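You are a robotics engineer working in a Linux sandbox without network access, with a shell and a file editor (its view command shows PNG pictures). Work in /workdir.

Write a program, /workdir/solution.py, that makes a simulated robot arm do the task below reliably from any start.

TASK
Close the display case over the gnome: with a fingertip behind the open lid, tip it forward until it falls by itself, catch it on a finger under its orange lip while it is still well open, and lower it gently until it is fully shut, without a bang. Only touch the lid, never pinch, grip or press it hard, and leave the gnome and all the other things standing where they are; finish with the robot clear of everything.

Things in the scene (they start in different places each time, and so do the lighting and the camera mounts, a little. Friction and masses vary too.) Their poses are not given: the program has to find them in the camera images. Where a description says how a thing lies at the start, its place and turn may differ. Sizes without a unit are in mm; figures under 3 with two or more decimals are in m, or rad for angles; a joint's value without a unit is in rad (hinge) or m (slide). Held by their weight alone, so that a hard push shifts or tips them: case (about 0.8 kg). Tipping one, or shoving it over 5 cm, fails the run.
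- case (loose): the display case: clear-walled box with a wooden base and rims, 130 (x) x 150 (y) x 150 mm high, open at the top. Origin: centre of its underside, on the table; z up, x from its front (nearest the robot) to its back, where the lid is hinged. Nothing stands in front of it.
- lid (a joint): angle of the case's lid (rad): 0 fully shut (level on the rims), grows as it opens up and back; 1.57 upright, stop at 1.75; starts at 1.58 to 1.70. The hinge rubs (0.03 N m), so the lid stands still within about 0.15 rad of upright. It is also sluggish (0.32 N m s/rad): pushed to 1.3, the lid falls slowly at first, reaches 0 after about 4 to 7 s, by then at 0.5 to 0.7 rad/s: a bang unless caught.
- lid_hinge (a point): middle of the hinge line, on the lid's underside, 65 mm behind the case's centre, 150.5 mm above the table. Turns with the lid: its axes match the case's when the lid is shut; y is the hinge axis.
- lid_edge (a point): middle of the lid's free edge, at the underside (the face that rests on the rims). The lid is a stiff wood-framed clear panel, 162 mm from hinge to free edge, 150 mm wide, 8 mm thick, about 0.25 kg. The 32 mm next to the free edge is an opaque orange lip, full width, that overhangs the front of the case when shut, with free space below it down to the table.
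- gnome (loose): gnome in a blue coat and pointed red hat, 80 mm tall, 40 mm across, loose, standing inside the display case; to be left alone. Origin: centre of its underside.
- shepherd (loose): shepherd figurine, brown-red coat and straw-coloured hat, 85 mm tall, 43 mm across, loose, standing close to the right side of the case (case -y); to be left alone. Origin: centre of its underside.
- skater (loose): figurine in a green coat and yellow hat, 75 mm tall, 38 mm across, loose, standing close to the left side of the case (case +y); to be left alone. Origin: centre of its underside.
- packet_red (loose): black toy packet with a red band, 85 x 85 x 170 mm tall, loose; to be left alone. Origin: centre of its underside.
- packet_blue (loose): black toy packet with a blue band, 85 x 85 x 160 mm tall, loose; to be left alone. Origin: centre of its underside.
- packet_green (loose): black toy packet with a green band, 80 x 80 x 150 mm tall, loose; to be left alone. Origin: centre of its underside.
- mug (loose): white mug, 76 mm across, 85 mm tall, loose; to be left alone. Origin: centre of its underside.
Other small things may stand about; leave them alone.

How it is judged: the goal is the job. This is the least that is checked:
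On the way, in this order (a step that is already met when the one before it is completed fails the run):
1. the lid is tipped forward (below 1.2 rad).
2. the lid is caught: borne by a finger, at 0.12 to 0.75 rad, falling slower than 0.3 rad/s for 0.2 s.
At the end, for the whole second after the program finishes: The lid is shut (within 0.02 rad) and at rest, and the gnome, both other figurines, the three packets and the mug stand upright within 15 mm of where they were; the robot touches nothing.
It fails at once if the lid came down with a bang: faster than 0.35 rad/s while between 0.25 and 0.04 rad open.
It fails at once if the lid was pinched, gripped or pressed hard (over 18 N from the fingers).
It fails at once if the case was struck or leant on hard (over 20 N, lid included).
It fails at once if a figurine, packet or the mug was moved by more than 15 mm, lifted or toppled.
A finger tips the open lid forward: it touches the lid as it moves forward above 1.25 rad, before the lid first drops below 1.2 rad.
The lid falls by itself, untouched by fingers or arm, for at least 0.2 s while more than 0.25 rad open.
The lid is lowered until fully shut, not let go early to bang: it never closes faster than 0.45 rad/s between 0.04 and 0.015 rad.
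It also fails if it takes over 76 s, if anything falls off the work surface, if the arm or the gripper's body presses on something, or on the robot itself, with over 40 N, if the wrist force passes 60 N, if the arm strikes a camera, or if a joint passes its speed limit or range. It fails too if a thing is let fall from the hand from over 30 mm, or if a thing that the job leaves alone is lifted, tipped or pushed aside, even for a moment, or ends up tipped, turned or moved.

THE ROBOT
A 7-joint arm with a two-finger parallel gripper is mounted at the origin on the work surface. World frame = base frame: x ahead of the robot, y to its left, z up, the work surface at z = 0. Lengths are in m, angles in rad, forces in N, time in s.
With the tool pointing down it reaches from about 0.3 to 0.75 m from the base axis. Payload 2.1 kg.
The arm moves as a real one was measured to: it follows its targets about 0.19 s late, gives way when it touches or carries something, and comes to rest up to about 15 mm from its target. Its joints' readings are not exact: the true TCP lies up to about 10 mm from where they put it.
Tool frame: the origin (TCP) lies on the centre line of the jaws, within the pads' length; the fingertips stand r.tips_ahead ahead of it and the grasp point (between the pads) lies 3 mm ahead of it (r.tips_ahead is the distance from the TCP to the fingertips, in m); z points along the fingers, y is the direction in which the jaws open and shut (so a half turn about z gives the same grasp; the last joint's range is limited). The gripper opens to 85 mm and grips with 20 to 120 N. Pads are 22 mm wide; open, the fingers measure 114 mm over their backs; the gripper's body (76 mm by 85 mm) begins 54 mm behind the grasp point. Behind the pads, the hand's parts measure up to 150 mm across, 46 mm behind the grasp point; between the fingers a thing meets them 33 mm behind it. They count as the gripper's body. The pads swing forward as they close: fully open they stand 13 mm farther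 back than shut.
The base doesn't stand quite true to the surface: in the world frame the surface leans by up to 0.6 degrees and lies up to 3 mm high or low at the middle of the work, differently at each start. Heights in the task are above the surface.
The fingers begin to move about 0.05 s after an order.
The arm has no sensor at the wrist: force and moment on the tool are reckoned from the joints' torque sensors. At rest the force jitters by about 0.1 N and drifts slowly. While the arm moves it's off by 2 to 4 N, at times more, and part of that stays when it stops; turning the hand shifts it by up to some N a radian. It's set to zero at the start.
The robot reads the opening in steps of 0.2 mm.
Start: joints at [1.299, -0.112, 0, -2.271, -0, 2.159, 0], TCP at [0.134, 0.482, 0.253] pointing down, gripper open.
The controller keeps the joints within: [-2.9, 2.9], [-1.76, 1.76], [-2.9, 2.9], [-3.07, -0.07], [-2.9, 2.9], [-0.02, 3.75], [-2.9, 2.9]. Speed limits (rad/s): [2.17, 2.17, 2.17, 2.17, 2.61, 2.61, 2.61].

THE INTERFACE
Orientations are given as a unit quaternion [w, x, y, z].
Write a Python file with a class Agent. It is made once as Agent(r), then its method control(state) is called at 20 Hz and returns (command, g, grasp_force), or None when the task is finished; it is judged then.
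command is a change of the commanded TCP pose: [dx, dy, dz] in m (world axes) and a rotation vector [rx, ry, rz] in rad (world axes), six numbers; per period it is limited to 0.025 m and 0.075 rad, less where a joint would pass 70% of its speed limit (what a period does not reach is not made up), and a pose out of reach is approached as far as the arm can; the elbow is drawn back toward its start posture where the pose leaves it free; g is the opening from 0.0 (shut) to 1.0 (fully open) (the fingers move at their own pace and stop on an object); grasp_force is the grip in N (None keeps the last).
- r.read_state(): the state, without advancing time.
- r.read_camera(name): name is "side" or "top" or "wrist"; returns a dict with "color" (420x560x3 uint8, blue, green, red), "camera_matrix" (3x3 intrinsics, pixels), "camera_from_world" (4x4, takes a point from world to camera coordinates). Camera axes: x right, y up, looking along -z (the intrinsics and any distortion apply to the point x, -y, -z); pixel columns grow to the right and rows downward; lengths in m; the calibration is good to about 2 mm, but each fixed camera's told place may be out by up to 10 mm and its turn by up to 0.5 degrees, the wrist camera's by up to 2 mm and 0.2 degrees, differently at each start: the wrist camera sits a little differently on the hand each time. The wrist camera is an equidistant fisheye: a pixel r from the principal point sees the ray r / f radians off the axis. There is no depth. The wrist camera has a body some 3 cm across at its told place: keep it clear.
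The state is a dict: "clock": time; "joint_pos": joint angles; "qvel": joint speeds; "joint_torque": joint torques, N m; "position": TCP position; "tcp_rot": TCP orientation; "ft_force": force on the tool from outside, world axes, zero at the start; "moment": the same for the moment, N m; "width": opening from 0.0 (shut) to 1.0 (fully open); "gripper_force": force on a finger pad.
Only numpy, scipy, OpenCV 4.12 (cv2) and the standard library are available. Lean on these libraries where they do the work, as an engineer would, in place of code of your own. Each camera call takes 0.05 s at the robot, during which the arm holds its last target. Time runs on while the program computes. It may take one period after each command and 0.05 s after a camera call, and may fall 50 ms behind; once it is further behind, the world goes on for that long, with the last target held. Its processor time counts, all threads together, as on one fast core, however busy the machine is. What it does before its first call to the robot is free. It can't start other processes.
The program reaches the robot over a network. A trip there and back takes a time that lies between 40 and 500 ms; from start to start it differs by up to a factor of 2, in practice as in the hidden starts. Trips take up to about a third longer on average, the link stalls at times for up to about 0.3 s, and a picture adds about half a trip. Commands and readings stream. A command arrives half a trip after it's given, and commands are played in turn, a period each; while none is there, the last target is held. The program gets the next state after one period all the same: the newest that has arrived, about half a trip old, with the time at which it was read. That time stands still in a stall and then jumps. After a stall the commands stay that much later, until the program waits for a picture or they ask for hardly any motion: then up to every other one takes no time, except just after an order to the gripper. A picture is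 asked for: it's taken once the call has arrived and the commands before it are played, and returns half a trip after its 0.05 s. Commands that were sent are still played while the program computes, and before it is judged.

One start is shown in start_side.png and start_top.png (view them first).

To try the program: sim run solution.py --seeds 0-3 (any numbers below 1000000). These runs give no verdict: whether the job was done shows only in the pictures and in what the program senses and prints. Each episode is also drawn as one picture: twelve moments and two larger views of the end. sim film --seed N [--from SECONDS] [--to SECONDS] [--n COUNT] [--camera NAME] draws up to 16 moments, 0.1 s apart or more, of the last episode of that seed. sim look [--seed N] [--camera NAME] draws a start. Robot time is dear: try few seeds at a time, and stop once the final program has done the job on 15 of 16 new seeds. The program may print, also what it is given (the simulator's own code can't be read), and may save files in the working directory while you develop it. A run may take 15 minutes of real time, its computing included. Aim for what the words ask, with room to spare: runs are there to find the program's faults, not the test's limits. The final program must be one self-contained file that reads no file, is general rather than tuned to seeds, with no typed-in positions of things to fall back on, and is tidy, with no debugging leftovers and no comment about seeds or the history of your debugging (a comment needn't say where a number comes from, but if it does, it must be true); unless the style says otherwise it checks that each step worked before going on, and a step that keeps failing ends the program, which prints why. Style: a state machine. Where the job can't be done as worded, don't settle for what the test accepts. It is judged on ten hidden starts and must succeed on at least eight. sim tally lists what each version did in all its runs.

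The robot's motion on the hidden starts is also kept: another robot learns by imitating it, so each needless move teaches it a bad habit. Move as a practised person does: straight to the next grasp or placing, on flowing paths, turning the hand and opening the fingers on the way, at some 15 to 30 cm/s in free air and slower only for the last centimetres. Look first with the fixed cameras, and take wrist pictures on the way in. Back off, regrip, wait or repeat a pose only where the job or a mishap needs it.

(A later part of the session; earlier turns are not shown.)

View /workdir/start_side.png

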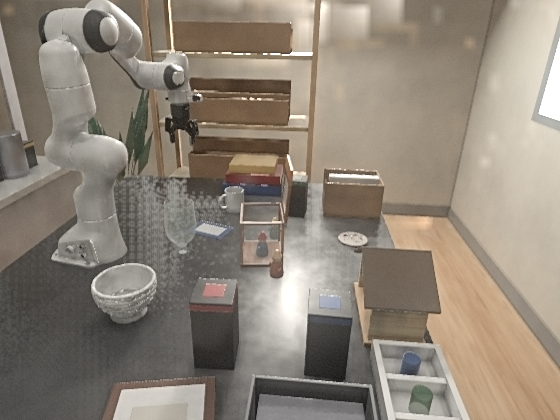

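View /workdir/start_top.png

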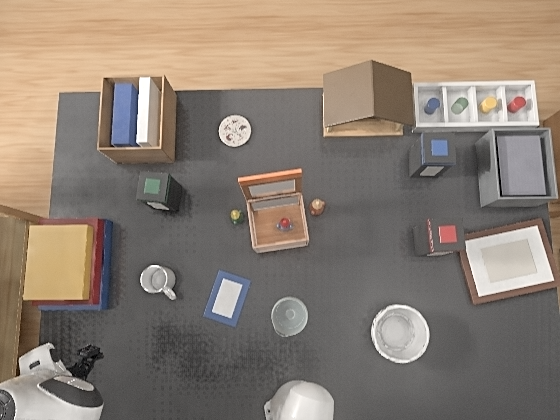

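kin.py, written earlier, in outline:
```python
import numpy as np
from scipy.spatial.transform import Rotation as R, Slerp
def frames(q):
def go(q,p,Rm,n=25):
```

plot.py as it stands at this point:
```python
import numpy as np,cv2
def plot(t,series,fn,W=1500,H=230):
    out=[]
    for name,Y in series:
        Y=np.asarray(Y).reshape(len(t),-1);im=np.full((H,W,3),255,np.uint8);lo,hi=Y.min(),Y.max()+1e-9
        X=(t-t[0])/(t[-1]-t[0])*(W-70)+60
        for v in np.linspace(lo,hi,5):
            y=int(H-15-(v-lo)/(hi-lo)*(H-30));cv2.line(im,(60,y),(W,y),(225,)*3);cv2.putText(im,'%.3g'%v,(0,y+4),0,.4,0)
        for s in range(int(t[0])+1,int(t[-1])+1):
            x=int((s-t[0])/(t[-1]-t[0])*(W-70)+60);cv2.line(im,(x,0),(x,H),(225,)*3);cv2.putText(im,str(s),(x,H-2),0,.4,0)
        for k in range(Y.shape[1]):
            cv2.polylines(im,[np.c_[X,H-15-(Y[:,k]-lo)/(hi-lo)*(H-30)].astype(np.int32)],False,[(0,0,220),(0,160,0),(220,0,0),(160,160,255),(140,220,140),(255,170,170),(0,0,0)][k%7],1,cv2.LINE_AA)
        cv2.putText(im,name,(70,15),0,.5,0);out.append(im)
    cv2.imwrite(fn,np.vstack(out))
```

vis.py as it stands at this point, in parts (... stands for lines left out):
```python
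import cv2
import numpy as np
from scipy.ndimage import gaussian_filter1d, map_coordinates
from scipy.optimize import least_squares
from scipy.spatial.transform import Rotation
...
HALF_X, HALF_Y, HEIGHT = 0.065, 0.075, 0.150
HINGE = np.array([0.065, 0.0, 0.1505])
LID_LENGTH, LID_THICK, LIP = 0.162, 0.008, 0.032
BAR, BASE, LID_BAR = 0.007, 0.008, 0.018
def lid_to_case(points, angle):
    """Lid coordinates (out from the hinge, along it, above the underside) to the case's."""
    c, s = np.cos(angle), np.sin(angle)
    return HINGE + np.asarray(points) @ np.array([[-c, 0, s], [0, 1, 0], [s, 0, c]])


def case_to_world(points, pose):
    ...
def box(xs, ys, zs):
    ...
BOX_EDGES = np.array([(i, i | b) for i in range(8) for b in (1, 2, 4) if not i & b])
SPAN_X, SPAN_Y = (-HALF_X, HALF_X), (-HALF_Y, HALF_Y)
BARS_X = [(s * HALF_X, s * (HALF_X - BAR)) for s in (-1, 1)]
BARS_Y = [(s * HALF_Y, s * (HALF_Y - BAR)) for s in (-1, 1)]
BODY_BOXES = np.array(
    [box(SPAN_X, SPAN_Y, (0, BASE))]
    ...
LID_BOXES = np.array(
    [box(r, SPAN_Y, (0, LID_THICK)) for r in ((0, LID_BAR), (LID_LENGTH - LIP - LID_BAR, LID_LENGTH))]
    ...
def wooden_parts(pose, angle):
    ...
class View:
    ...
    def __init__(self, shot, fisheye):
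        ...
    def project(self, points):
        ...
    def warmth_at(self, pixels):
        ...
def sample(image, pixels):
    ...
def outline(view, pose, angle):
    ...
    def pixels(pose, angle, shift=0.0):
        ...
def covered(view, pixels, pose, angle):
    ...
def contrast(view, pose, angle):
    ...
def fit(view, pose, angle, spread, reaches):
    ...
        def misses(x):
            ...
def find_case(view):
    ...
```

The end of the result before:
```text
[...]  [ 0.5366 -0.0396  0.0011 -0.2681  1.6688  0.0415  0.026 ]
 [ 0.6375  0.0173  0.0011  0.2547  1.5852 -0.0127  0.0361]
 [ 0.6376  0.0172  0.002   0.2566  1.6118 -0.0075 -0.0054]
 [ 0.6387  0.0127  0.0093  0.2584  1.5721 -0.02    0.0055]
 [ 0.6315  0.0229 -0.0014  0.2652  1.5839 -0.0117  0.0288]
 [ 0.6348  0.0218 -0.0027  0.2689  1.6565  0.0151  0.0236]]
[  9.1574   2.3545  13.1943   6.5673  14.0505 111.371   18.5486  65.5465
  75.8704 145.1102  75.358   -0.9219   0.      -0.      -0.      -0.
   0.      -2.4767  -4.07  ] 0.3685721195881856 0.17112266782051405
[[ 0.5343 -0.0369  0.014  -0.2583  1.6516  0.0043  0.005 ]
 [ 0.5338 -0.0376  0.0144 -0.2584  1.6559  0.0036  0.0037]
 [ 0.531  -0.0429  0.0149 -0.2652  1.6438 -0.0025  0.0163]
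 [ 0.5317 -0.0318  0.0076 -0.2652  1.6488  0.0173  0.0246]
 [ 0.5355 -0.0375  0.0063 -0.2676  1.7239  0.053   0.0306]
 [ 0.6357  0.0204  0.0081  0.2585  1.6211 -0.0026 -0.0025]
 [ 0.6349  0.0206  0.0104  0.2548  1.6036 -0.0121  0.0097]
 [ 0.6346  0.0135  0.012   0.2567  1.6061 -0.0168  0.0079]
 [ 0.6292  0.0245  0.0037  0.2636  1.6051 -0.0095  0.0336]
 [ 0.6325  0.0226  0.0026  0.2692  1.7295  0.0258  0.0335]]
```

```bash
cd /workdir; cat > solution.py <<'E'
"""Closes the display case: tips its lid, catches it under the lip and lowers it shut.

The jaws stay shut, so the two fingertips act as one finger and can't pinch. The hand works
from the case's left side, at the lid's left corner: from there the finger lies flat enough to
bear the lip, and the wrist stays clear of the robot's base and of what stands before it.
The case is found by fitting a model of its wooden parts to the top and wrist pictures.
"""
from enum import Enum, auto

import cv2
import numpy as np
from scipy.interpolate import BPoly, interp1d
from scipy.ndimage import gaussian_filter1d, map_coordinates
from scipy.optimize import least_squares
from scipy.signal import find_peaks
from scipy.spatial.transform import Rotation, Slerp

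# The case, in its own frame (m, rad).
HALF_X, HALF_Y, HEIGHT = 0.065, 0.075, 0.150
POST, RIM_WIDTH, RIM_HEIGHT, BASE = 0.008, 0.0045, 0.010, 0.010
HINGE = np.array([0.065, 0.0, 0.1505])
LID_LENGTH, LID_THICK, LIP = 0.162, 0.008, 0.032
LID_BAR, HINGE_BAR = 0.018, 0.013
OPEN_ANGLE, STOP_ANGLE = 1.64, 1.75

# Vision. A doubt is how far the case's x, y, z, yaw and the lid's angle may be out before a fit.
DOUBT_TOP = np.array([0.02, 0.02, 0.0001, 0.2, 0.04])
DOUBT_ABOVE = np.array([0.015, 0.015, 0.005, 0.06, 0.05])
DOUBT_CLOSE = np.array([0.003, 0.003, 0.002, 0.01, 0.1])
MIN_SUPPORT = 0.35          # share of the model's outline that must lie on edges of the picture
HAND_OUTLINE = np.array([(257, 247), (307, 247), (322, 260), (330, 290), (356, 293), (502, 366),
                         (502, 420), (60, 420), (60, 366), (204, 293), (234, 290), (242, 260)])

# Where the finger goes.
LOOK_POINT = np.array([0.025, 0.11, 0.36])      # fingertip for the first wrist picture, case frame
PUSH_POINT = np.array([0.146, 0.050, 0.015])    # fingertip against the lid's back, lid coordinates
BEAR_POINT = np.array([0.154, HALF_Y, 0.0])     # where the lip lies on the finger, lid coordinates
PAD_HALF_WIDTH, LEDGE_BEHIND_TIP = 0.011, 0.020
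RUN_UP = 0.17               # the push starts this far behind the lid (rad)
RELEASE_ANGLE, CATCH_ANGLE = 1.21, 0.62
UNDERSHOOT = 0.09           # the finger goes on this far below the shut lid (rad)

# Motion.
PERIOD = 0.05
FREE_SPEED, NEAR_SPEED, PUSH_SPEED = 0.30, 0.20, 0.045
LOWER_SPEED, LANDING_SPEED = 0.038, 0.022
ACCELERATION = 0.7
FORCE_LIMIT = 12.0          # change of force that stops a move in touch with the lid (N)
GRIP_FORCE = 20.0
TRIES = 3


def lid_to_case(points, angle):
    """Lid coordinates (out from the hinge, along it, above the underside) to the case's."""
    c, s = np.cos(angle), np.sin(angle)
    return HINGE + np.asarray(points) @ np.array([[-c, 0, s], [0, 1, 0], [s, 0, c]])


def case_to_world(points, pose):
    """Case coordinates to the world's; pose is the case's (x, y, z, yaw)."""
    c, s = np.cos(pose[3]), np.sin(pose[3])
    return pose[:3] + np.asarray(points) @ np.array([[c, s, 0], [-s, c, 0], [0, 0, 1]])


def world_to_case(point, pose):
    return Rotation.from_euler("z", -pose[3]).apply(point - pose[:3])


def about_hinge(point):
    """A point of the case frame as (distance from the hinge, y, angle from the shut lid)."""
    x, y, z = point - HINGE
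    return np.array([np.hypot(x, z), y, np.arctan2(z, -x)])


def lattice(xs, ys, zs):
    return np.array([(x, y, z) for x in xs for y in ys for z in zs])


def at_both_ends(half, width):
    return [(-half, width - half), (half - width, half)]


SPAN_X, SPAN_Y = (-HALF_X, HALF_X), (-HALF_Y, HALF_Y)
SPAN_RIM, SPAN_LID = (HEIGHT - RIM_HEIGHT, HEIGHT), (0, LID_THICK)
BOX_EDGES = np.array([(i, i | bit) for i in range(8) for bit in (1, 2, 4) if not i & bit])
BODY_BOXES = np.array(
    [lattice(SPAN_X, SPAN_Y, (0, BASE))]
    + [lattice(x, y, (0, HEIGHT))
       for x in at_both_ends(HALF_X, POST) for y in at_both_ends(HALF_Y, POST)]
    + [lattice(x, SPAN_Y, SPAN_RIM) for x in at_both_ends(HALF_X, RIM_WIDTH)]
    + [lattice(SPAN_X, y, SPAN_RIM) for y in at_both_ends(HALF_Y, RIM_WIDTH)])
LID_BOXES = np.array(
    [lattice((0, HINGE_BAR), SPAN_Y, SPAN_LID),
     lattice((LID_LENGTH - LIP - LID_BAR, LID_LENGTH), SPAN_Y, SPAN_LID)]
    + [lattice((0, LID_LENGTH), y, SPAN_LID) for y in at_both_ends(HALF_Y, LID_BAR)])


def opaque_parts(pose, angle):
    """World corners of the boxes that make up the opaque parts of the body, then of the lid."""
    return case_to_world(np.concatenate([BODY_BOXES, lid_to_case(LID_BOXES, angle)]), pose)


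def sample(image, pixels, mode="nearest"):
    return map_coordinates(image, [pixels[..., 1], pixels[..., 0]], order=1, mode=mode)


class View:
    """A picture with its camera. Warmth is high on wood and orange, and low on grey."""

    def __init__(self, shot, on_wrist):
        self.on_wrist = on_wrist
        matrix = np.asarray(shot["camera_matrix"])
        self.focal, self.centre = matrix.diagonal()[:2], matrix[:2, 2]
        extrinsic = np.diag([1, -1, -1]) @ np.asarray(shot["camera_from_world"])[:3]
        self.turn, self.shift = extrinsic[:, :3], extrinsic[:, 3]
        self.channels = b, g, r = cv2.split(shot["color"].astype(np.float32))
        self.warmth = np.clip((r - b) / (r + g + b + 60), 0, 0.2)
        self.unhidden = np.ones_like(r)
        if on_wrist:
            cv2.fillPoly(self.unhidden, [HAND_OUTLINE], 0)

    def project(self, points):
        p = points @ self.turn.T + self.shift
        if self.on_wrist:
            off_axis = np.linalg.norm(p[..., :2], axis=-1, keepdims=True) + 1e-9
            ray = p[..., :2] / off_axis * np.arctan2(off_axis, p[..., 2:])
        else:
            ray = p[..., :2] / p[..., 2:]
        return ray * self.focal + self.centre

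    def warmth_of(self, points):
        return sample(self.warmth, self.project(points))

    def meets(self, pixels, boxes):
        """Whether the ray through each pixel meets one of the boxes."""
        ray = (pixels - self.centre) / self.focal
        off_axis = np.linalg.norm(ray, axis=1) + 1e-9
        depth = off_axis / np.tan(off_axis) if self.on_wrist else np.ones(len(ray))
        to_unit_cube = np.linalg.inv(boxes[:, [4, 2, 1]] - boxes[:, :1])
        start = (-self.shift @ self.turn - boxes[:, :1]) @ to_unit_cube
        step = np.c_[ray, depth] @ self.turn @ to_unit_cube + 1e-12
        a, b = -start / step, (1 - start) / step
        return np.any(np.minimum(a, b).max(-1) < np.maximum(a, b).min(-1), axis=0)


def outline(view, pose, angle):
    """Picks points on the visible outline of the opaque parts.

    Returns a function that gives their pixels for a nearby pose and angle, their outward
    normals, and which of them belong to the lid.
    """
    boxes = opaque_parts(pose, angle)
    ends = view.project(boxes)[:, BOX_EDGES]
    spacing = 8 if view.on_wrist else 4
    counts = (np.linalg.norm(ends[:, :, 1] - ends[:, :, 0], axis=-1) / spacing).astype(int)
    part, edge = np.unravel_index(np.repeat(np.arange(counts.size), counts.ravel()), counts.shape)
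    along = np.concatenate([(np.arange(n) + 0.5) / n for n in counts.ravel() if n])[:, None]

    def pixels(pose, angle, slide=0.0):
        corners = opaque_parts(pose, angle)
        a, b = corners[part, BOX_EDGES[edge, 0]], corners[part, BOX_EDGES[edge, 1]]
        return view.project(a + (b - a) * (along + slide))

    at = pixels(pose, angle)
    normal = (pixels(pose, angle, 0.01) - at)[:, ::-1] * [1, -1]
    normal /= np.linalg.norm(normal, axis=1, keepdims=True)
    behind, ahead = (view.meets(at + side * normal, boxes) for side in (-0.3, 0.3))
    normal[ahead] *= -1
    keep = (behind != ahead) & (sample(view.unhidden, at, "constant") > 0.5)
    keep[keep] = ~view.meets((at + 3 * normal)[keep], boxes)
    part, edge, along = part[keep], edge[keep], along[keep]
    return pixels, normal[keep], part >= len(BODY_BOXES)


def find_edges(view, at, normal, reach):
    """The likeliest edge within reach along each normal, and whether there is one.

    From afar an edge is a drop in warmth; close by it is any change of colour, which is sharper.
    """
    steps = np.arange(-reach, reach + 0.25, 0.5)
    line = at[:, None] + steps[:, None] * normal[:, None]

    def slope(image):
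        return gaussian_filter1d(sample(image, line), 2, axis=1, order=1, mode="nearest")

    if reach > 4:
        strength = -slope(view.warmth) / 0.004
    else:
        strength = np.linalg.norm([slope(channel) for channel in view.channels], axis=0) / 5
    best = np.argmax(strength * np.exp(-0.5 * (steps / reach) ** 2), axis=1)
    rows = np.arange(len(at))
    return line[rows, best], strength[rows, best] > 1


def fit(view, pose, angle, doubt, reaches):
    """Draws the model onto the picture's edges, sought within each reach (pixels) in turn.

    Returns the pose, the lid's angle and the support: the share of the outline that lies on
    an edge, for the lid or for the whole, whichever is less.
    """
    guess = prior = np.r_[pose, angle]
    for reach in reaches:
        pixels, normal, on_lid = outline(view, guess[:4], guess[4])
        if not on_lid.any():
            return pose, angle, 0.0
        edges, found = find_edges(view, pixels(guess[:4], guess[4]), normal, reach)

        def misses(x):
            return np.sum((pixels(x[:4], x[4]) - edges) * normal, axis=1)

        guess = least_squares(lambda x: np.r_[misses(x)[found], (x - prior) / doubt], guess,
                              x_scale=doubt, loss="soft_l1", f_scale=reach / 5, max_nfev=8).x
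    on_edge = found & (np.abs(misses(guess)) < 2)
    return guess[:4], guess[4], min(on_edge.mean(), on_edge[on_lid].mean())


def find_case(view):
    """Searches the arm's reach for the open case in the top view, and fits it."""
    across = np.linspace(-0.068, 0.068, 7)
    floor = lattice(np.linspace(-0.05, 0.05, 4), np.linspace(-0.06, 0.06, 4), [BASE])
    lip = lid_to_case(lattice([0.135, 0.158], across, [0]), OPEN_ANGLE)
    pane = lid_to_case(lattice([0.05, 0.08], 0.6 * across, [0]), OPEN_ANGLE)
    around = np.concatenate([lattice([-0.085], across, [0]),
                             lattice([-0.05, 0, 0.05], [-0.1, 0.1], [0.08]),
                             lid_to_case(lattice([0.08, 0.15], [-0.09, 0.09], [0]), OPEN_ANGLE),
                             lid_to_case(lattice([LID_LENGTH], across, [0.025]), OPEN_ANGLE)])
    template = ((floor, 1.0), (lip, 1.0), (pane, -0.5), (around, -1.5))
    places = np.mgrid[0.3:0.8:0.01, -0.45:0.45:0.01, 0:1].reshape(3, -1).T[:, None]
    floor_warmth = view.warmth_of(places + 0.7 * floor).mean(1)
    places = places[floor_warmth >= 0.5 * floor_warmth.max()]
    yaws = np.arange(-1.0, 1.01, 0.1)
    scores = np.array([
        sum(weight * view.warmth_of(places + case_to_world(points, np.r_[0, 0, 0, yaw])).mean(1)
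            for points, weight in template) for yaw in yaws])
    yaw, place = np.unravel_index(scores.argmax(), scores.shape)
    return fit(view, np.r_[places[place, 0], yaws[yaw]], OPEN_ANGLE, DOUBT_TOP, (6, 5, 3))


def find_lid(view, pose):
    """Searches the lid's whole swing in a close wrist view, and fits the case and the lid."""
    def paint(image, boxes, value):
        ends = boxes[:, BOX_EDGES]
        for points in view.project(np.concatenate([boxes, ends.mean(2)], axis=1)):
            cv2.fillConvexPoly(image, cv2.convexHull(np.rint(points / 4).astype(np.int32)), value)
        return image

    body = len(BODY_BOXES)
    evidence = ((view.warmth - 0.04) * view.unhidden)[::4, ::4].copy()
    paint(evidence, opaque_parts(pose, 0)[:body], 0)
    angles = np.arange(0, STOP_ANGLE, 0.025)
    scores = np.array([np.sum(evidence * paint(0 * evidence, opaque_parts(pose, a)[body:], 1))
                       for a in angles])
    peaks = find_peaks(np.r_[-np.inf, scores, -np.inf], distance=6)[0] - 1
    fits = []
    for peak in peaks[np.argsort(-scores[peaks])][:3]:
        fits.append(fit(view, pose, angles[peak], DOUBT_CLOSE, (16, 8, 4, 3)))
        if fits[-1][2] > 1.5 * MIN_SUPPORT:
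            break
    return max(fits, key=lambda result: result[2])


def curve(*controls):
    """Points along a Bezier curve."""
    return BPoly(np.array(controls)[:, None], [0, 1])(np.linspace(0, 1, 100))


def pace(points, speed, start=0.0, end=0.0):
    """Where to be on a path after each period, and the share of the path done by then."""
    lengths = np.linalg.norm(np.diff(points, axis=0), axis=1) + 1e-9
    done = np.r_[0, np.cumsum(lengths)]
    speeds = np.minimum(speed, np.sqrt(np.minimum(start ** 2 + 2 * ACCELERATION * done,
                                                  end ** 2 + 2 * ACCELERATION * (done[-1] - done))))
    times = np.r_[0, np.cumsum(2 * lengths / (speeds[1:] + speeds[:-1]))]
    ticks = np.linspace(0, times[-1], int(np.ceil(times[-1] / PERIOD)) + 1)[1:]
    return interp1d(times, points, axis=0)(ticks), np.interp(ticks, times, done / done[-1])


def swing_path(start):
    """From behind the tipped lid, round its left corner, to under its lip."""
    catch = lid_to_case(BEAR_POINT, CATCH_ANGLE)
    return curve(start, start + [0, 0.030, 0.055], start + [-0.060, 0.070, 0.030],
                 catch + [-0.015, 0.035, 0.015], catch)


class Step(Enum):
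    SURVEY = auto()
    APPROACH = auto()
    SIGHT = auto()
    TIP = auto()
    CATCH = auto()
    LOWER = auto()
    CHECK_SHUT = auto()
    WITHDRAW = auto()
    DONE = auto()


class Failure(Exception):
    """A step that can't be made to work."""


class Agent:
    """The state machine. A step yields its commands, if any, and returns the next step.

    Paths are those of the ledge, the spot on the shut fingers' upper side that bears the lid.
    """

    def __init__(self, r):
        self.robot = r
        self.state = r.read_state()
        self.target = np.array(self.state["position"])
        self.target_turn = Rotation.from_quat(self.state["tcp_rot"], scalar_first=True)
        self.fingertip = np.array([0, 0, r.tips_ahead])
        self.ledge = self.fingertip - [PAD_HALF_WIDTH, 0, LEDGE_BEHIND_TIP]
        self.pose = self.angle = None           # of the case and its lid, as last seen
        self.push_turn = self.bear_turn = None  # the hand's two orientations
        self.lower_to = -UNDERSHOOT
        self.step = Step.SURVEY
        self.failures = dict.fromkeys(Step, 0)
        self.commands = self.run()

    def control(self, state):
        self.state = state
        return next(self.commands, None)

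    def run(self):
        looks = {Step.SURVEY: self.survey, Step.SIGHT: self.sight, Step.CHECK_SHUT: self.check_shut}
        moves = {Step.APPROACH: self.approach, Step.TIP: self.tip, Step.CATCH: self.catch,
                 Step.LOWER: self.lower, Step.WITHDRAW: self.withdraw}
        while self.step is not Step.DONE:
            try:
                if self.step in looks:
                    self.step = looks[self.step]()
                else:
                    self.step = yield from moves[self.step]()
            except Failure as why:
                print(f"Stopped in {self.step.name}: {why}.")
                return
        print("The lid is shut and the hand is clear.")

    def retry(self, step, why):
        self.failures[self.step] += 1
        if self.failures[self.step] >= TRIES:
            raise Failure(why)
        print(f"{self.step.name}: {why}; trying again.")
        return step

    # The steps.

    def survey(self):
        """Finds the case from above and picks the hand's orientations for it."""
        self.pose, self.angle, support = find_case(self.look("top"))
        if support < MIN_SUPPORT:
            return self.retry(Step.SURVEY, "the top camera shows no open case")
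        x, y, _, yaw = self.pose
        skew = yaw - np.arctan2(y, x)
        heading = np.clip(-1.4 - 0.45 * skew, -np.pi / 2, -1.2)
        # Leaning the fingers away from the base keeps the wrist within reach at a far case.
        lean = np.interp(np.hypot(x, y), [0.5, 0.65], [0.1, 0.3])
        self.push_turn = (Rotation.from_euler("ZY", [yaw, -lean])
                          * Rotation.from_euler("ZY", [(heading - np.pi / 2) / 2, np.radians(155)]))
        self.bear_turn = Rotation.from_euler("ZY", [yaw + heading, np.radians(128)])
        return Step.APPROACH

    def approach(self):
        """Brings the hand above the lid's left corner, keeping left of the lid on the way."""
        start, goal = self.aimed(), LOOK_POINT + self.ledge_from_tip()
        middle = (start + goal) / 2 + [-0.02, 0.04, 0.02]
        yield from self.follow(curve(start, middle, goal), FREE_SPEED, self.push_turn)
        return Step.SIGHT

    def sight(self):
        """Measures the case from the hand, which takes out the arm's and top camera's errors."""
        pose, angle, support = fit(self.look("wrist"), self.pose, self.angle, DOUBT_ABOVE,
                                   (36, 20, 10, 6, 4, 3))
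        if support < MIN_SUPPORT:
            return self.retry(Step.SIGHT, "the wrist camera doesn't show the case where expected")
        self.pose, self.angle = pose, angle
        return Step.TIP

    def tip(self):
        """Dips the fingertip behind the lid, draws the lid forward and swings on under its lip."""
        angles = np.linspace(self.angle + RUN_UP, RELEASE_ANGLE, 50)
        push = np.array([lid_to_case(PUSH_POINT, a) for a in angles]) + self.ledge_from_tip()
        dip = curve(self.aimed(), push[0] + [0, 0.02, 0.065], push[0] + [0.02, 0, 0.005], push[0])
        yield from self.follow(dip, np.linspace(NEAR_SPEED, PUSH_SPEED, len(dip)), end=PUSH_SPEED)
        yield from self.guard(self.follow(push, PUSH_SPEED, start=PUSH_SPEED, end=PUSH_SPEED))
        yield from self.follow(swing_path(push[-1]), NEAR_SPEED, self.bear_turn)
        return Step.CATCH

    def catch(self):
        """Watches the lid fall until it lies on the finger, keeping the finger in its way."""
        last_move = self.state["clock"]
        while self.state["clock"] < last_move + 2.5:
            pose, angle, support = find_lid(self.look("wrist"), self.pose)
            if support < MIN_SUPPORT:
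                continue
            moved = abs(angle - self.angle) > 0.04
            self.pose = pose
            if moved:
                self.angle, last_move = angle, self.state["clock"]
            finger_angle = about_hinge(self.measured())[2]
            if angle < finger_angle - 0.2:
                raise Failure("the lid fell past the finger")
            if angle < finger_angle + 0.2:
                if not moved:
                    return Step.LOWER
                continue
            miss = lid_to_case(BEAR_POINT, finger_angle) - self.measured()
            if np.linalg.norm(miss) > 0.007 and np.abs(self.state["qvel"]).max() < 0.03:
                yield from self.follow(curve(self.aimed(), self.aimed() + miss), NEAR_SPEED)
        if support < MIN_SUPPORT or self.angle < RELEASE_ANGLE:
            raise Failure("the lid wasn't seen to land on the finger")
        return self.retry(Step.APPROACH, "the lid didn't start to fall")

    def lower(self):
        """Takes the finger down the lip's arc, steering out the arm's drift from that arc."""
        radius, y, top = about_hinge(self.aimed())
        angles = np.linspace(top, self.lower_to, 100)
        speeds = np.interp(angles, [0.3, 0.45], [LANDING_SPEED, LOWER_SPEED])
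        arc, _ = pace(BEAR_POINT[0] * angles[:, None], speeds)

        def descend():
            aim = np.array([radius, y, 0])
            for angle in arc[:, 0] / BEAR_POINT[0]:
                drift = about_hinge(self.measured())[:2] - BEAR_POINT[:2]
                aim[:2] -= np.clip(0.04 * drift, -0.0003, 0.0003)
                yield self.command(lid_to_case(aim, angle), self.bear_turn)

        yield from self.guard(descend())
        return Step.CHECK_SHUT

    def check_shut(self):
        """Makes sure that the lid is level and has left the finger, before the finger goes."""
        pose, angle, support = fit(self.look("wrist"), self.pose, 0.0, DOUBT_CLOSE, (16, 8, 4, 3))
        if support < MIN_SUPPORT:
            return self.retry(Step.CHECK_SHUT, "the wrist camera doesn't show a shut lid")
        finger_angle = about_hinge(self.measured(pose))[2]
        if angle > 0.08 or angle < finger_angle + 0.02:
            self.lower_to -= UNDERSHOOT / 2
            return self.retry(Step.LOWER, "the lid doesn't lie on the rims")
        return Step.WITHDRAW

    def withdraw(self):
        """Slides the finger out from under the lip, then up and away."""
        start = self.aimed()
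        yield from self.follow(curve(start, start + [-0.01, 0.045, 0], start + [-0.015, 0.06, 0.07]),
                               NEAR_SPEED)
        return Step.DONE

    # Sensing and moving.

    def look(self, camera):
        view = View(self.robot.read_camera(camera), camera == "wrist")
        self.state = self.robot.read_state()
        return view

    def aimed(self):
        """Where the ledge is told to be, in the case frame."""
        return world_to_case(self.target + self.target_turn.apply(self.ledge), self.pose)

    def measured(self, pose=None):
        """Where the joints put the ledge, in the case frame."""
        turn = Rotation.from_quat(self.state["tcp_rot"], scalar_first=True)
        return world_to_case(self.state["position"] + turn.apply(self.ledge),
                             self.pose if pose is None else pose)

    def ledge_from_tip(self):
        """From the fingertip to the ledge with the hand turned to push, in the case's axes."""
        turn = Rotation.from_euler("z", -self.pose[3]) * self.push_turn
        return turn.apply(self.ledge - self.fingertip)

    def command(self, point, turn):
        """The command that aims the ledge at a point of the case frame, with the jaws shut."""
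        target = case_to_world(point, self.pose) - turn.apply(self.ledge)
        change = np.r_[target - self.target, (turn * self.target_turn.inv()).as_rotvec()]
        self.target, self.target_turn = target, turn
        return change, 0.0, GRIP_FORCE

    def follow(self, path, speed, turn=None, start=0.0, end=0.0):
        """Takes the ledge along a path in the case frame, turning the hand on the way."""
        turns = [self.target_turn, self.target_turn if turn is None else turn]
        blend = Slerp([0, 1], Rotation.concatenate(turns))
        for point, share in zip(*pace(path, speed, start, end)):
            yield self.command(point, blend(share))

    def guard(self, commands):
        """Passes commands on as long as the finger meets nothing stiffer than the lid."""
        before = np.array(self.state["ft_force"])
        for command in commands:
            if np.linalg.norm(self.state["ft_force"] - before) > FORCE_LIMIT:
                raise Failure("the hand met something hard")
            yield command
E
cat > dbg_tail.py <<'E'

import pickle as _p
_A=Agent
class Agent(_A):
    def __init__(s,r):
        s.log=[];s.shots=[];super().__init__(r)
    def look(s,cam):
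        c=s.robot.read_camera(cam);s.state=s.robot.read_state();s.shots.append((cam,c,s.state,s.step.name,s.pose,s.angle));return View(c,cam=='wrist')
    def control(s,st):
        c=super().control(st)
        s.log.append((st,s.target.copy(),s.step.name,s.aimed(),s.measured(),None if c is None else c[0]))
        if c is None:
            fn='/workdir/data/r_%03d_%03d.pkl'%(s.shots[1][4][0]*1000,s.shots[1][4][1]*1000+500);print(fn)
            _p.dump((s.log,s.shots),open(fn,'wb'))
        return c
E
cat > chk.py <<'E'
from solution import *
import kin
from kin import go,frames,q0
class Rb:
    tips_ahead=.022
    def read_state(s):return dict(position=kin.T0[:3,3],tcp_rot=Rotation.from_matrix(kin.T0[:3,:3]).as_quat(scalar_first=True),ft_force=np.zeros(3))
import solution
L=np.linspace
pad=lattice(L(-.011,.011,5),L(-.007,.007,3),L(-.016,.022,10))
hand=np.r_[lattice((-.007,.007),(-.0135,.0135),L(-.016,.003,5)),lattice(L(-.018,.018,5),L(-.035,.035,15),(-.022,)),lattice(L(-.02,.02,5),L(-.07,.07,25),(-.043,)),lattice(L(-.04,.04,15),L(-.043,.043,15),(-.051,-.08)),lattice((-.095,-.06),(-.02,.02),(-.1,-.14))]
def dist(P,a):
    c,s=np.cos(a),np.sin(a);Q=(P-HINGE)@np.array([[-c,0,s],[0,1,0],[s,0,c]]).T
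    return np.linalg.norm(np.maximum(np.maximum([0,-.075,0]-Q,Q-[.162,.075,.008]),0),axis=1).min()
for r,b,sk in[(.55,0,0),(.45,0,.42),(.45,0,-.42),(.66,0,.42),(.66,0,-.42),(.66,.35,-.42),(.45,-.35,.42)]:
    A=Agent(Rb());pose=np.array([r*np.cos(b),r*np.sin(b),0,b+sk]);solution.find_case=lambda v:(pose,1.7,1);A.look=lambda c:0;A.survey()
    q=q0;Q=[];T=[];E=[];C=[]
    for g in(A.approach(),A.tip()):
        n0=len(T)
        for c in g:
            q,e=go(q,A.target,A.target_turn.as_matrix(),1);Q.append(q);E.append(e);C.append(c[0]);T.append([world_to_case(A.target+A.target_turn.apply(h),pose) for h in(pad,hand)])
    A.command(lid_to_case(BEAR_POINT,-.09),A.bear_turn);q,e=go(q,A.target,A.target_turn.as_matrix())
    C=np.array(C);Q=np.array(Q);print(r,b,sk,'n',n0,len(T),'q4',Q[:,3].max().round(2),q,'err',round(max(E),3),'rot',np.linalg.norm(C[:,3:],axis=1).max().round(3),'qd',abs(np.diff(Q,axis=0)).max().round(3)*20)
    k=n0+np.nonzero(np.linalg.norm(C[n0:,3:],axis=1)>1e-6)[0][0]
    print('  dip',[int(1000*min(dist(t[0],1.7),dist(t[1],1.7))) for t in T[n0:n0+40:2]])
    for m,a in((.19,1.21),(.27,1.19)):
        o=[]
        for t in T[k:]:
            a-=(m*(np.cos(a)-.05*np.sin(a))-.03)/.32*.05;o.append(int(1000*min(dist(t[0],a),dist(t[1],a))))
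        print('  swing',o,round(a,2))
E
OMP_NUM_THREADS=1 python3 chk.py
```

```text
0.55 0 0 n 48 146 q4 -1.62 [ 0.94  0.29 -0.41 -2.28 -0.81  2.   -0.65] err 0.0 rot 0.024 qd 0.68
  dip [79, 75, 65, 52, 41, 31, 22, 16, 17, 19, 18, 15, 8, 5, 6, 3, 0, 0, 0, 0]
  swing [0, 0, 2, 3, 4, 5, 10, 15, 18, 19, 20, 20, 23, 27, 32, 38, 44, 45, 44, 44, 43, 41, 38, 34, 32, 31] 1.05
  swing [1, 4, 7, 9, 11, 12, 14, 17, 20, 21, 21, 19, 18, 17, 18, 21, 24, 28, 31, 34, 32, 29, 25, 21, 19, 17] 0.8
0.45 0 0.42 n 42 140 q4 -2.14 [ 0.91 -0.13 -0.29 -2.81 -1.11  2.04 -0.5 ] err 0.0 rot 0.024 qd 0.76
  dip [79, 74, 64, 51, 41, 32, 23, 17, 18, 21, 20, 19, 12, 7, 8, 6, 2, 0, 0, 0]
  swing [0, 1, 2, 4, 5, 5, 11, 15, 17, 19, 19, 20, 23, 28, 33, 39, 42, 39, 38, 38, 37, 35, 30, 27, 25, 24] 1.05
  swing [3, 5, 7, 10, 12, 13, 15, 18, 20, 21, 20, 19, 18, 17, 18, 21, 25, 29, 32, 32, 28, 24, 20, 17, 15, 14] 0.8
0.45 0 -0.42 n 46 144 q4 -1.76 [ 0.98  0.3  -0.35 -2.25 -0.59  1.83 -0.54] err 0.0 rot 0.024 qd 0.6
  dip [78, 74, 64, 52, 41, 31, 22, 16, 16, 20, 18, 15, 8, 5, 6, 3, 0, 0, 0, 0]
  swing [0, 0, 1, 2, 3, 5, 10, 15, 18, 19, 20, 20, 22, 26, 31, 37, 43, 48, 50, 50, 49, 47, 45, 42, 40, 39] 1.05
  swing [2, 3, 6, 9, 11, 12, 14, 17, 20, 21, 21, 19, 19, 18, 18, 20, 23, 27, 30, 33, 35, 33, 29, 25, 22, 20] 0.8
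0.66 0 0.42 n 51 148 q4 -1.59 [ 0.86  0.34 -0.51 -2.26 -1.06  2.25 -0.78] err 0.0 rot 0.029 qd 0.8
  dip [80, 76, 65, 52, 41, 30, 22, 17, 18, 17, 17, 11, 4, 2, 2, 1, 0, 0, 0, 0]
  swing [0, 1, 3, 4, 5, 5, 11, 16, 18, 20, 21, 23, 27, 32, 38, 44, 42, 40, 39, 38, 36, 31, 27, 25, 24] 1.05
  swing [0, 2, 6, 10, 12, 12, 14, 17, 20, 21, 20, 19, 18, 19, 22, 25, 30, 34, 33, 29, 24, 20, 17, 15, 14] 0.82
0.66 0 -0.42 n 57 154 q4 -0.66 [ 0.76  0.77 -0.39 -1.52 -0.52  1.75 -0.87] err 0.001 rot 0.027 qd 0.96
  dip [80, 76, 66, 53, 41, 30, 21, 15, 17, 15, 14, 9, 3, 1, 1, 0, 0, 0, 0, 0]
  swing [0, 0, 1, 3, 4, 4, 10, 16, 19, 21, 21, 22, 25, 30, 36, 42, 48, 52, 51, 50, 49, 46, 43, 41, 40] 1.05
  swing [0, 1, 5, 9, 11, 11, 13, 16, 19, 21, 21, 20, 19, 19, 21, 24, 28, 32, 35, 37, 34, 30, 27, 24, 21] 0.82
0.66 0.35 -0.42 n 46 143 q4 -0.65 [ 1.04  0.76 -0.3  -1.52 -0.58  1.73 -0.84] err 0.001 rot 0.027 qd 0.8799999999999999
  dip [80, 76, 66, 53, 41, 30, 21, 15, 17, 15, 14, 9, 3, 1, 1, 0, 0, 0, 0, 0]
  swing [0, 0, 1, 3, 4, 4, 10, 16, 19, 21, 21, 22, 25, 30, 36, 42, 48, 52, 51, 50, 49, 46, 43, 41, 40] 1.05
  swing [0, 1, 5, 9, 11, 11, 13, 16, 19, 21, 21, 20, 19, 19, 21, 24, 28, 32, 35, 37, 34, 30, 27, 24, 21] 0.82
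0.45 -0.35 0.42 n 50 148 q4 -2.14 [ 0.72 -0.14 -0.46 -2.81 -1.12  2.02 -0.49] err 0.0 rot 0.024 qd 0.66
  dip [79, 74, 64, 51, 41, 32, 23, 17, 18, 21, 20, 19, 12, 7, 8, 6, 2, 0, 0, 0]
  swing [0, 1, 2, 4, 5, 5, 11, 15, 17, 19, 19, 20, 23, 28, 33, 39, 42, 39, 38, 38, 37, 35, 30, 27, 25, 24] 1.05
  swing [3, 5, 7, 10, 12, 13, 15, 18, 20, 21, 20, 19, 18, 17, 18, 21, 25, 29, 32, 32, 28, 24, 20, 17, 15, 14] 0.8
```

```bash
cd /workdir; python3 - <<'E'
s=open('solution.py').read()
s=s.replace("np.interp(np.hypot(x, y), [0.5, 0.65], [0.1, 0.3])","np.interp(np.hypot(x, y) - 0.1 * skew, [0.52, 0.70], [0.1, 0.38])")
s=s.replace("start + [0, 0.030, 0.055], start + [-0.060, 0.070, 0.030]","start + [0.005, 0.040, 0.060], start + [-0.060, 0.080, 0.030]").replace("1.21, 0.62","1.23, 0.62")
open('solution.py','w').write(s)
E
cat > an.py <<'E'
import pickle,sys,time
from solution import *
from plot import plot
np.set_printoptions(precision=4,suppress=True,linewidth=160)
def draw(shot,v,p,a,z=1):
    im=cv2.resize(shot['color'],None,fx=z,fy=z,interpolation=cv2.INTER_CUBIC)
    f,n,_=outline(v,p,a)
    for x in (f(p,a)+.5)*z-.5:cv2.circle(im,tuple(int(round(k)) for k in x),1,(0,255,0),-1)
    return im
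rows=[]
for fn in sys.argv[1:]:
    log,shots=pickle.load(open(fn,'rb'));print(fn);ims=[]
    for cam,c,st,step,pose,ang in shots:
        t=time.process_time();v=View(c,cam=='wrist')
        if step=='SURVEY':r=find_case(v)
        elif step=='SIGHT':r=fit(v,pose,ang,DOUBT_ABOVE,(36,20,10,6,4,3))
        elif step=='CATCH':r=find_lid(v,pose)
        else:r=fit(v,pose,0.,DOUBT_CLOSE,(16,8,4,3))
        m=about_hinge(world_to_case(st['position']+Rotation.from_quat(st['tcp_rot'],scalar_first=True).apply([-.011,0,.002]),r[0]))
        print('  %5.2f %-10s'%(st['clock'],step),r[0],'a %.3f sup %.2f cpu %.3f'%(r[1],r[2],time.process_time()-t),m if step[0]=='C' else '')
        if cam=='wrist':ims.append(draw(c,v,*r[:2]))
    rows.append(np.hstack([ims[0],ims[1],ims[-2],ims[-1]])[::1])
    t=np.array([l[0]['clock'] for l in log]);H=np.array([[about_hinge(l[3]),about_hinge(l[4])] for l in log]);k=t>shots[1][2]['clock']
    low=np.array([l[2]=='LOWER' for l in log]);tt,i=np.unique(t[low],return_index=True);h=H[low][i,1]
    if low.any():
      w=-(h[2:,2]-h[:-2,2])/(tt[2:]-tt[:-2]);print('   lower: r',h[:,0].min().round(4),h[:,0].max().round(4),'y',h[:,1].min().round(4),h[:,1].max().round(4),'w max',w.max().round(3),'below .3',w[h[2:,2]<.3].max().round(3))
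    plot(t[k],[('r',H[k,:,0]),('y',H[k,:,1]),('ang',H[k,:,2]),('F',np.array([l[0]['ft_force'] for l in log])[k])],'plot.png')
z=np.vstack(rows);cv2.imwrite('z.png',cv2.resize(z,None,fx=.8,fy=.8,interpolation=cv2.INTER_AREA))
E
cat solution.py dbg_tail.py > dbg.py; sim run dbg.py --seeds 0-1 | tee out.txt; OMP_NUM_THREADS=1 python3 an.py $(grep -o 'data/r_.*pkl' out.txt)
```

View /workdir/z.png

View /workdir/plot.png

```text
seed 0: ran (16.98 s, 0.19 s of it while the program computed)
  peaks (forces smoothed over 0.04 s; joint_speed as a share of its limit): {'wrist_N': 1.69, 'joint_speed': 0.22}
  printed:
    The lid is shut and the hand is clear.
    /workdir/data/r_533_468.pkl
seed 1: ran (17.35 s, 0.12 s of it while the program computed)
  peaks (forces smoothed over 0.04 s; joint_speed as a share of its limit): {'wrist_N': 1.83, 'joint_speed': 0.24}
  printed:
    The lid is shut and the hand is clear.
    /workdir/data/r_617_536.pkl
seed 0 drawn, picture: /workdir/pics/film_12_0.png
seed 1 drawn, picture: /workdir/pics/film_12_1.png
2 run
data/r_533_468.pkl
   0.26 SURVEY     [ 0.534  -0.0318  0.     -0.3191] a 1.671 sup 0.94 cpu 0.120 
   3.26 SIGHT      [ 0.534  -0.038   0.0032 -0.2666] a 1.660 sup 0.97 cpu 0.077 
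   8.38 CATCH      [ 0.5342 -0.0396 -0.0044 -0.2683] a 0.979 sup 0.79 cpu 0.068 [0.1585 0.0804 0.618 ]
   8.76 CATCH      [ 0.5342 -0.0388 -0.004  -0.2634] a 0.851 sup 0.85 cpu 0.068 [0.1572 0.0785 0.6218]
   9.12 CATCH      [ 0.5336 -0.0377 -0.0024 -0.2556] a 0.699 sup 0.72 cpu 0.063 [0.155  0.0781 0.6188]
   9.45 CATCH      [ 0.5318 -0.0349  0.0002 -0.2694] a 0.607 sup 0.72 cpu 0.070 [0.1524 0.0751 0.6103]
   9.89 CATCH      [ 0.5319 -0.0349  0.0003 -0.2698] a 0.607 sup 0.71 cpu 0.068 [0.1524 0.075  0.6099]
  14.66 CHECK_SHUT [ 0.5342 -0.0334  0.0009 -0.2652] a 0.009 sup 0.75 cpu 0.069 [ 0.1564  0.0713 -0.0798]
   lower: r 0.1524 0.1545 y 0.0732 0.0751 w max 0.243 below .3 0.144
data/r_617_536.pkl
   0.27 SURVEY     [ 0.6173  0.0365 -0.      0.2219] a 1.611 sup 0.96 cpu 0.123 
   3.17 SIGHT      [0.6368 0.0195 0.0007 0.259 ] a 1.608 sup 0.97 cpu 0.075 
   8.14 CATCH      [ 0.6299  0.0231 -0.0013  0.2573] a 1.095 sup 0.86 cpu 0.068 [0.1481 0.0756 0.5998]
   8.51 CATCH      [ 0.6289  0.023  -0.0009  0.2536] a 1.019 sup 0.94 cpu 0.070 [0.1462 0.0733 0.6044]
   9.15 CATCH      [ 0.6292  0.021  -0.0051  0.2512] a 0.848 sup 0.76 cpu 0.067 [0.1501 0.0744 0.6323]
   9.51 CATCH      [ 0.6311  0.0234 -0.0023  0.2528] a 0.685 sup 0.75 cpu 0.071 [0.1511 0.0724 0.6147]
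   9.88 CATCH      [ 0.6315  0.0236 -0.0022  0.2513] a 0.634 sup 0.74 cpu 0.066 [0.1515 0.0723 0.6118]
  10.25 CATCH      [ 0.6316  0.0235 -0.0022  0.2512] a 0.634 sup 0.75 cpu 0.067 [0.1516 0.0723 0.6116]
  15.03 CHECK_SHUT [ 0.6333  0.0252 -0.004   0.2464] a 0.026 sup 0.77 cpu 0.066 [ 0.159   0.0724 -0.0758]
   lower: r 0.1516 0.1611 y 0.0722 0.0759 w max 0.257 below .3 0.162
```

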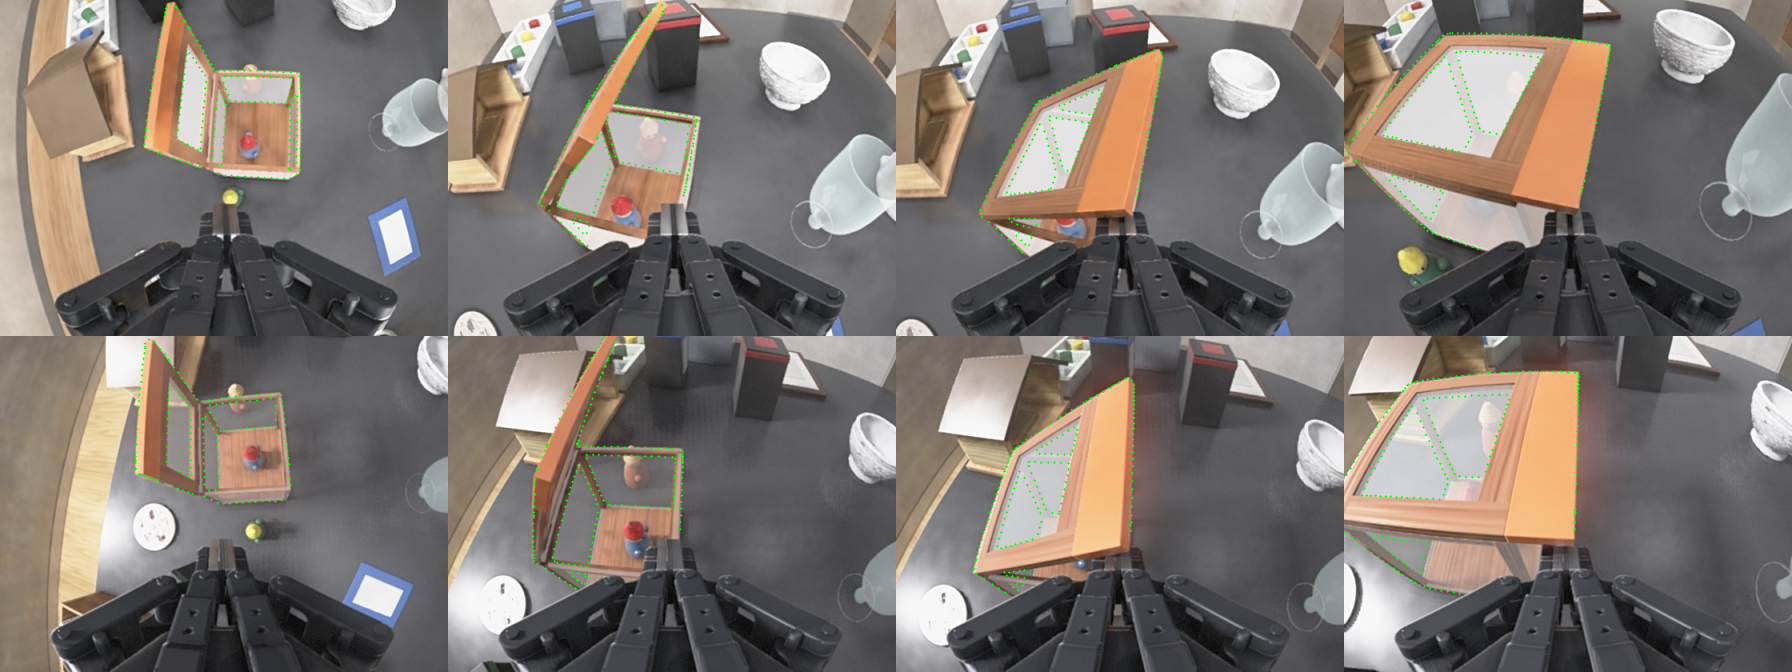

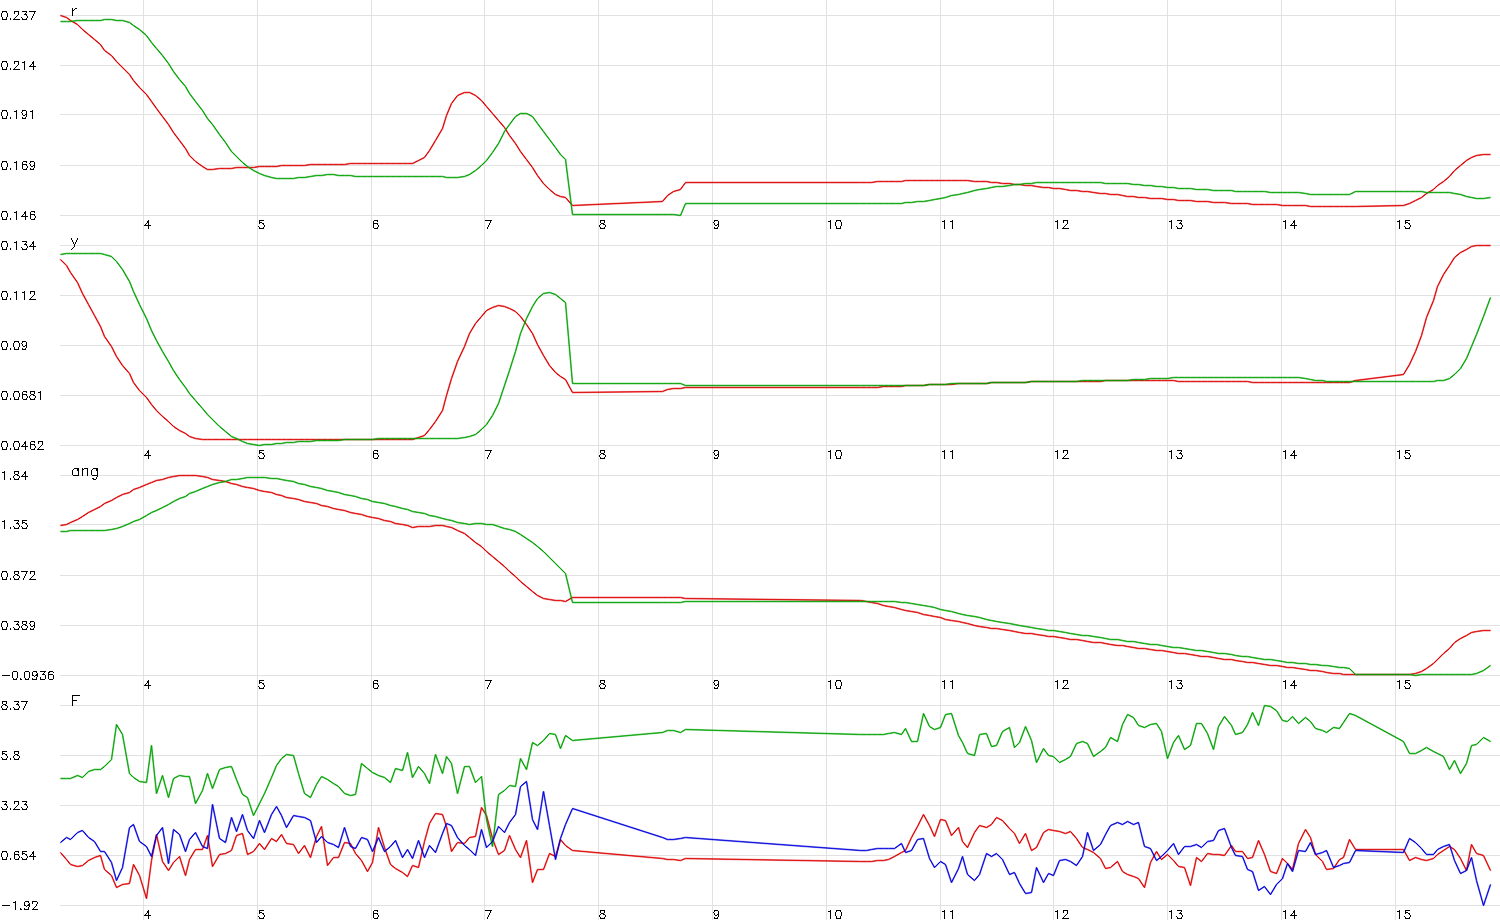

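```bash
cd /workdir; sim film --seed 0 --from 4 --to 16 --n 16 --camera side
```

View /workdir/pics/film_12_0.png

```bash
cd /workdir; sim film --seed 1 --from 4.2 --to 8 --n 16 --camera wrist
```

```text
picture: /workdir/pics/part_0_0.png
```

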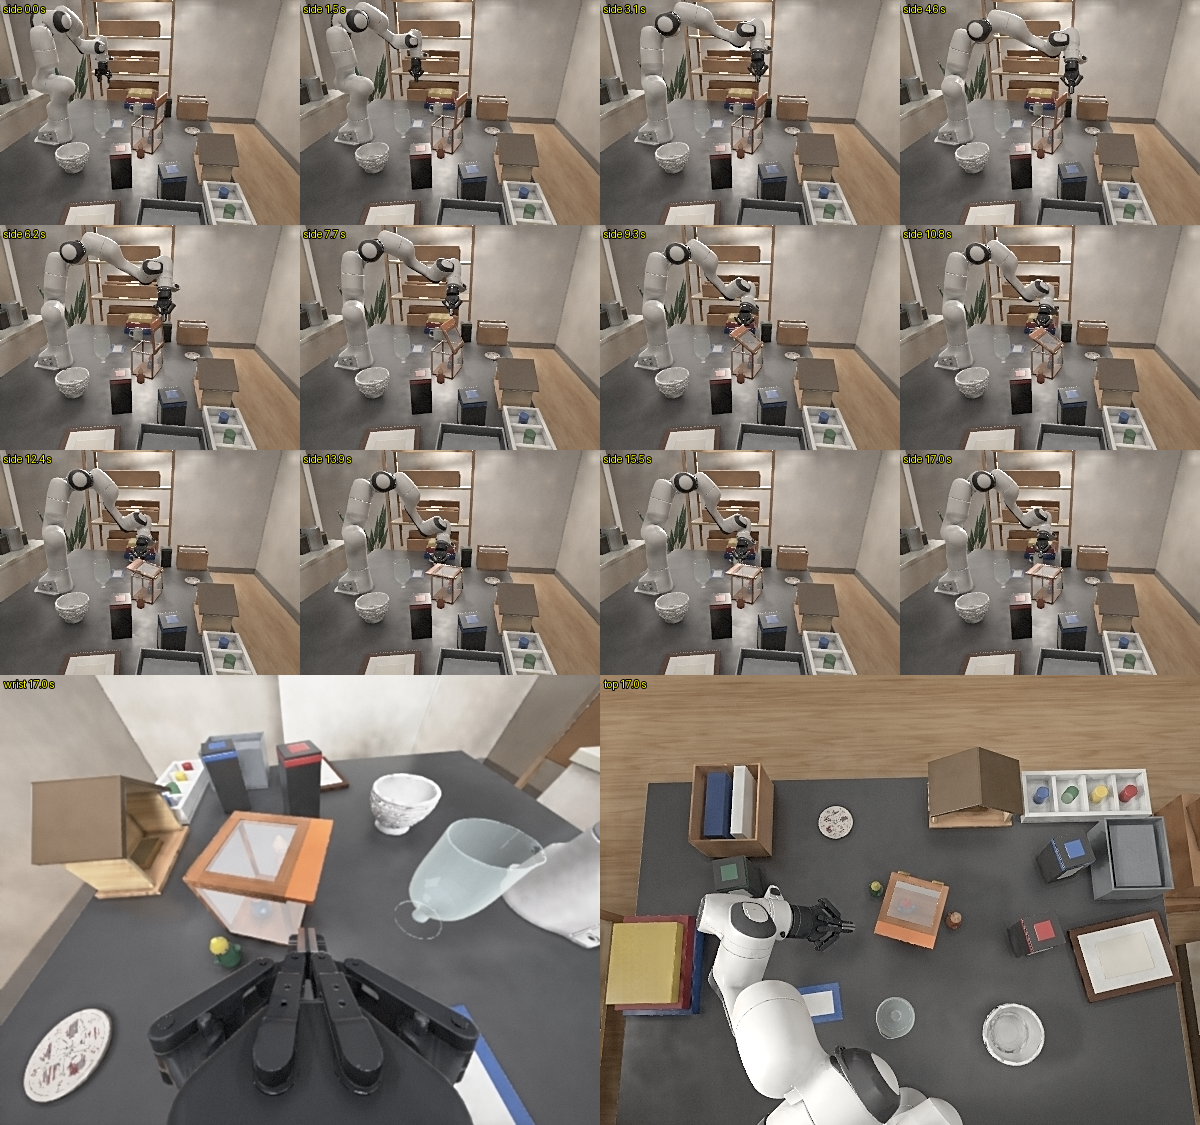

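```text
picture: /workdir/pics/part_1_1.png
```

View /workdir/pics/part_1_1.png

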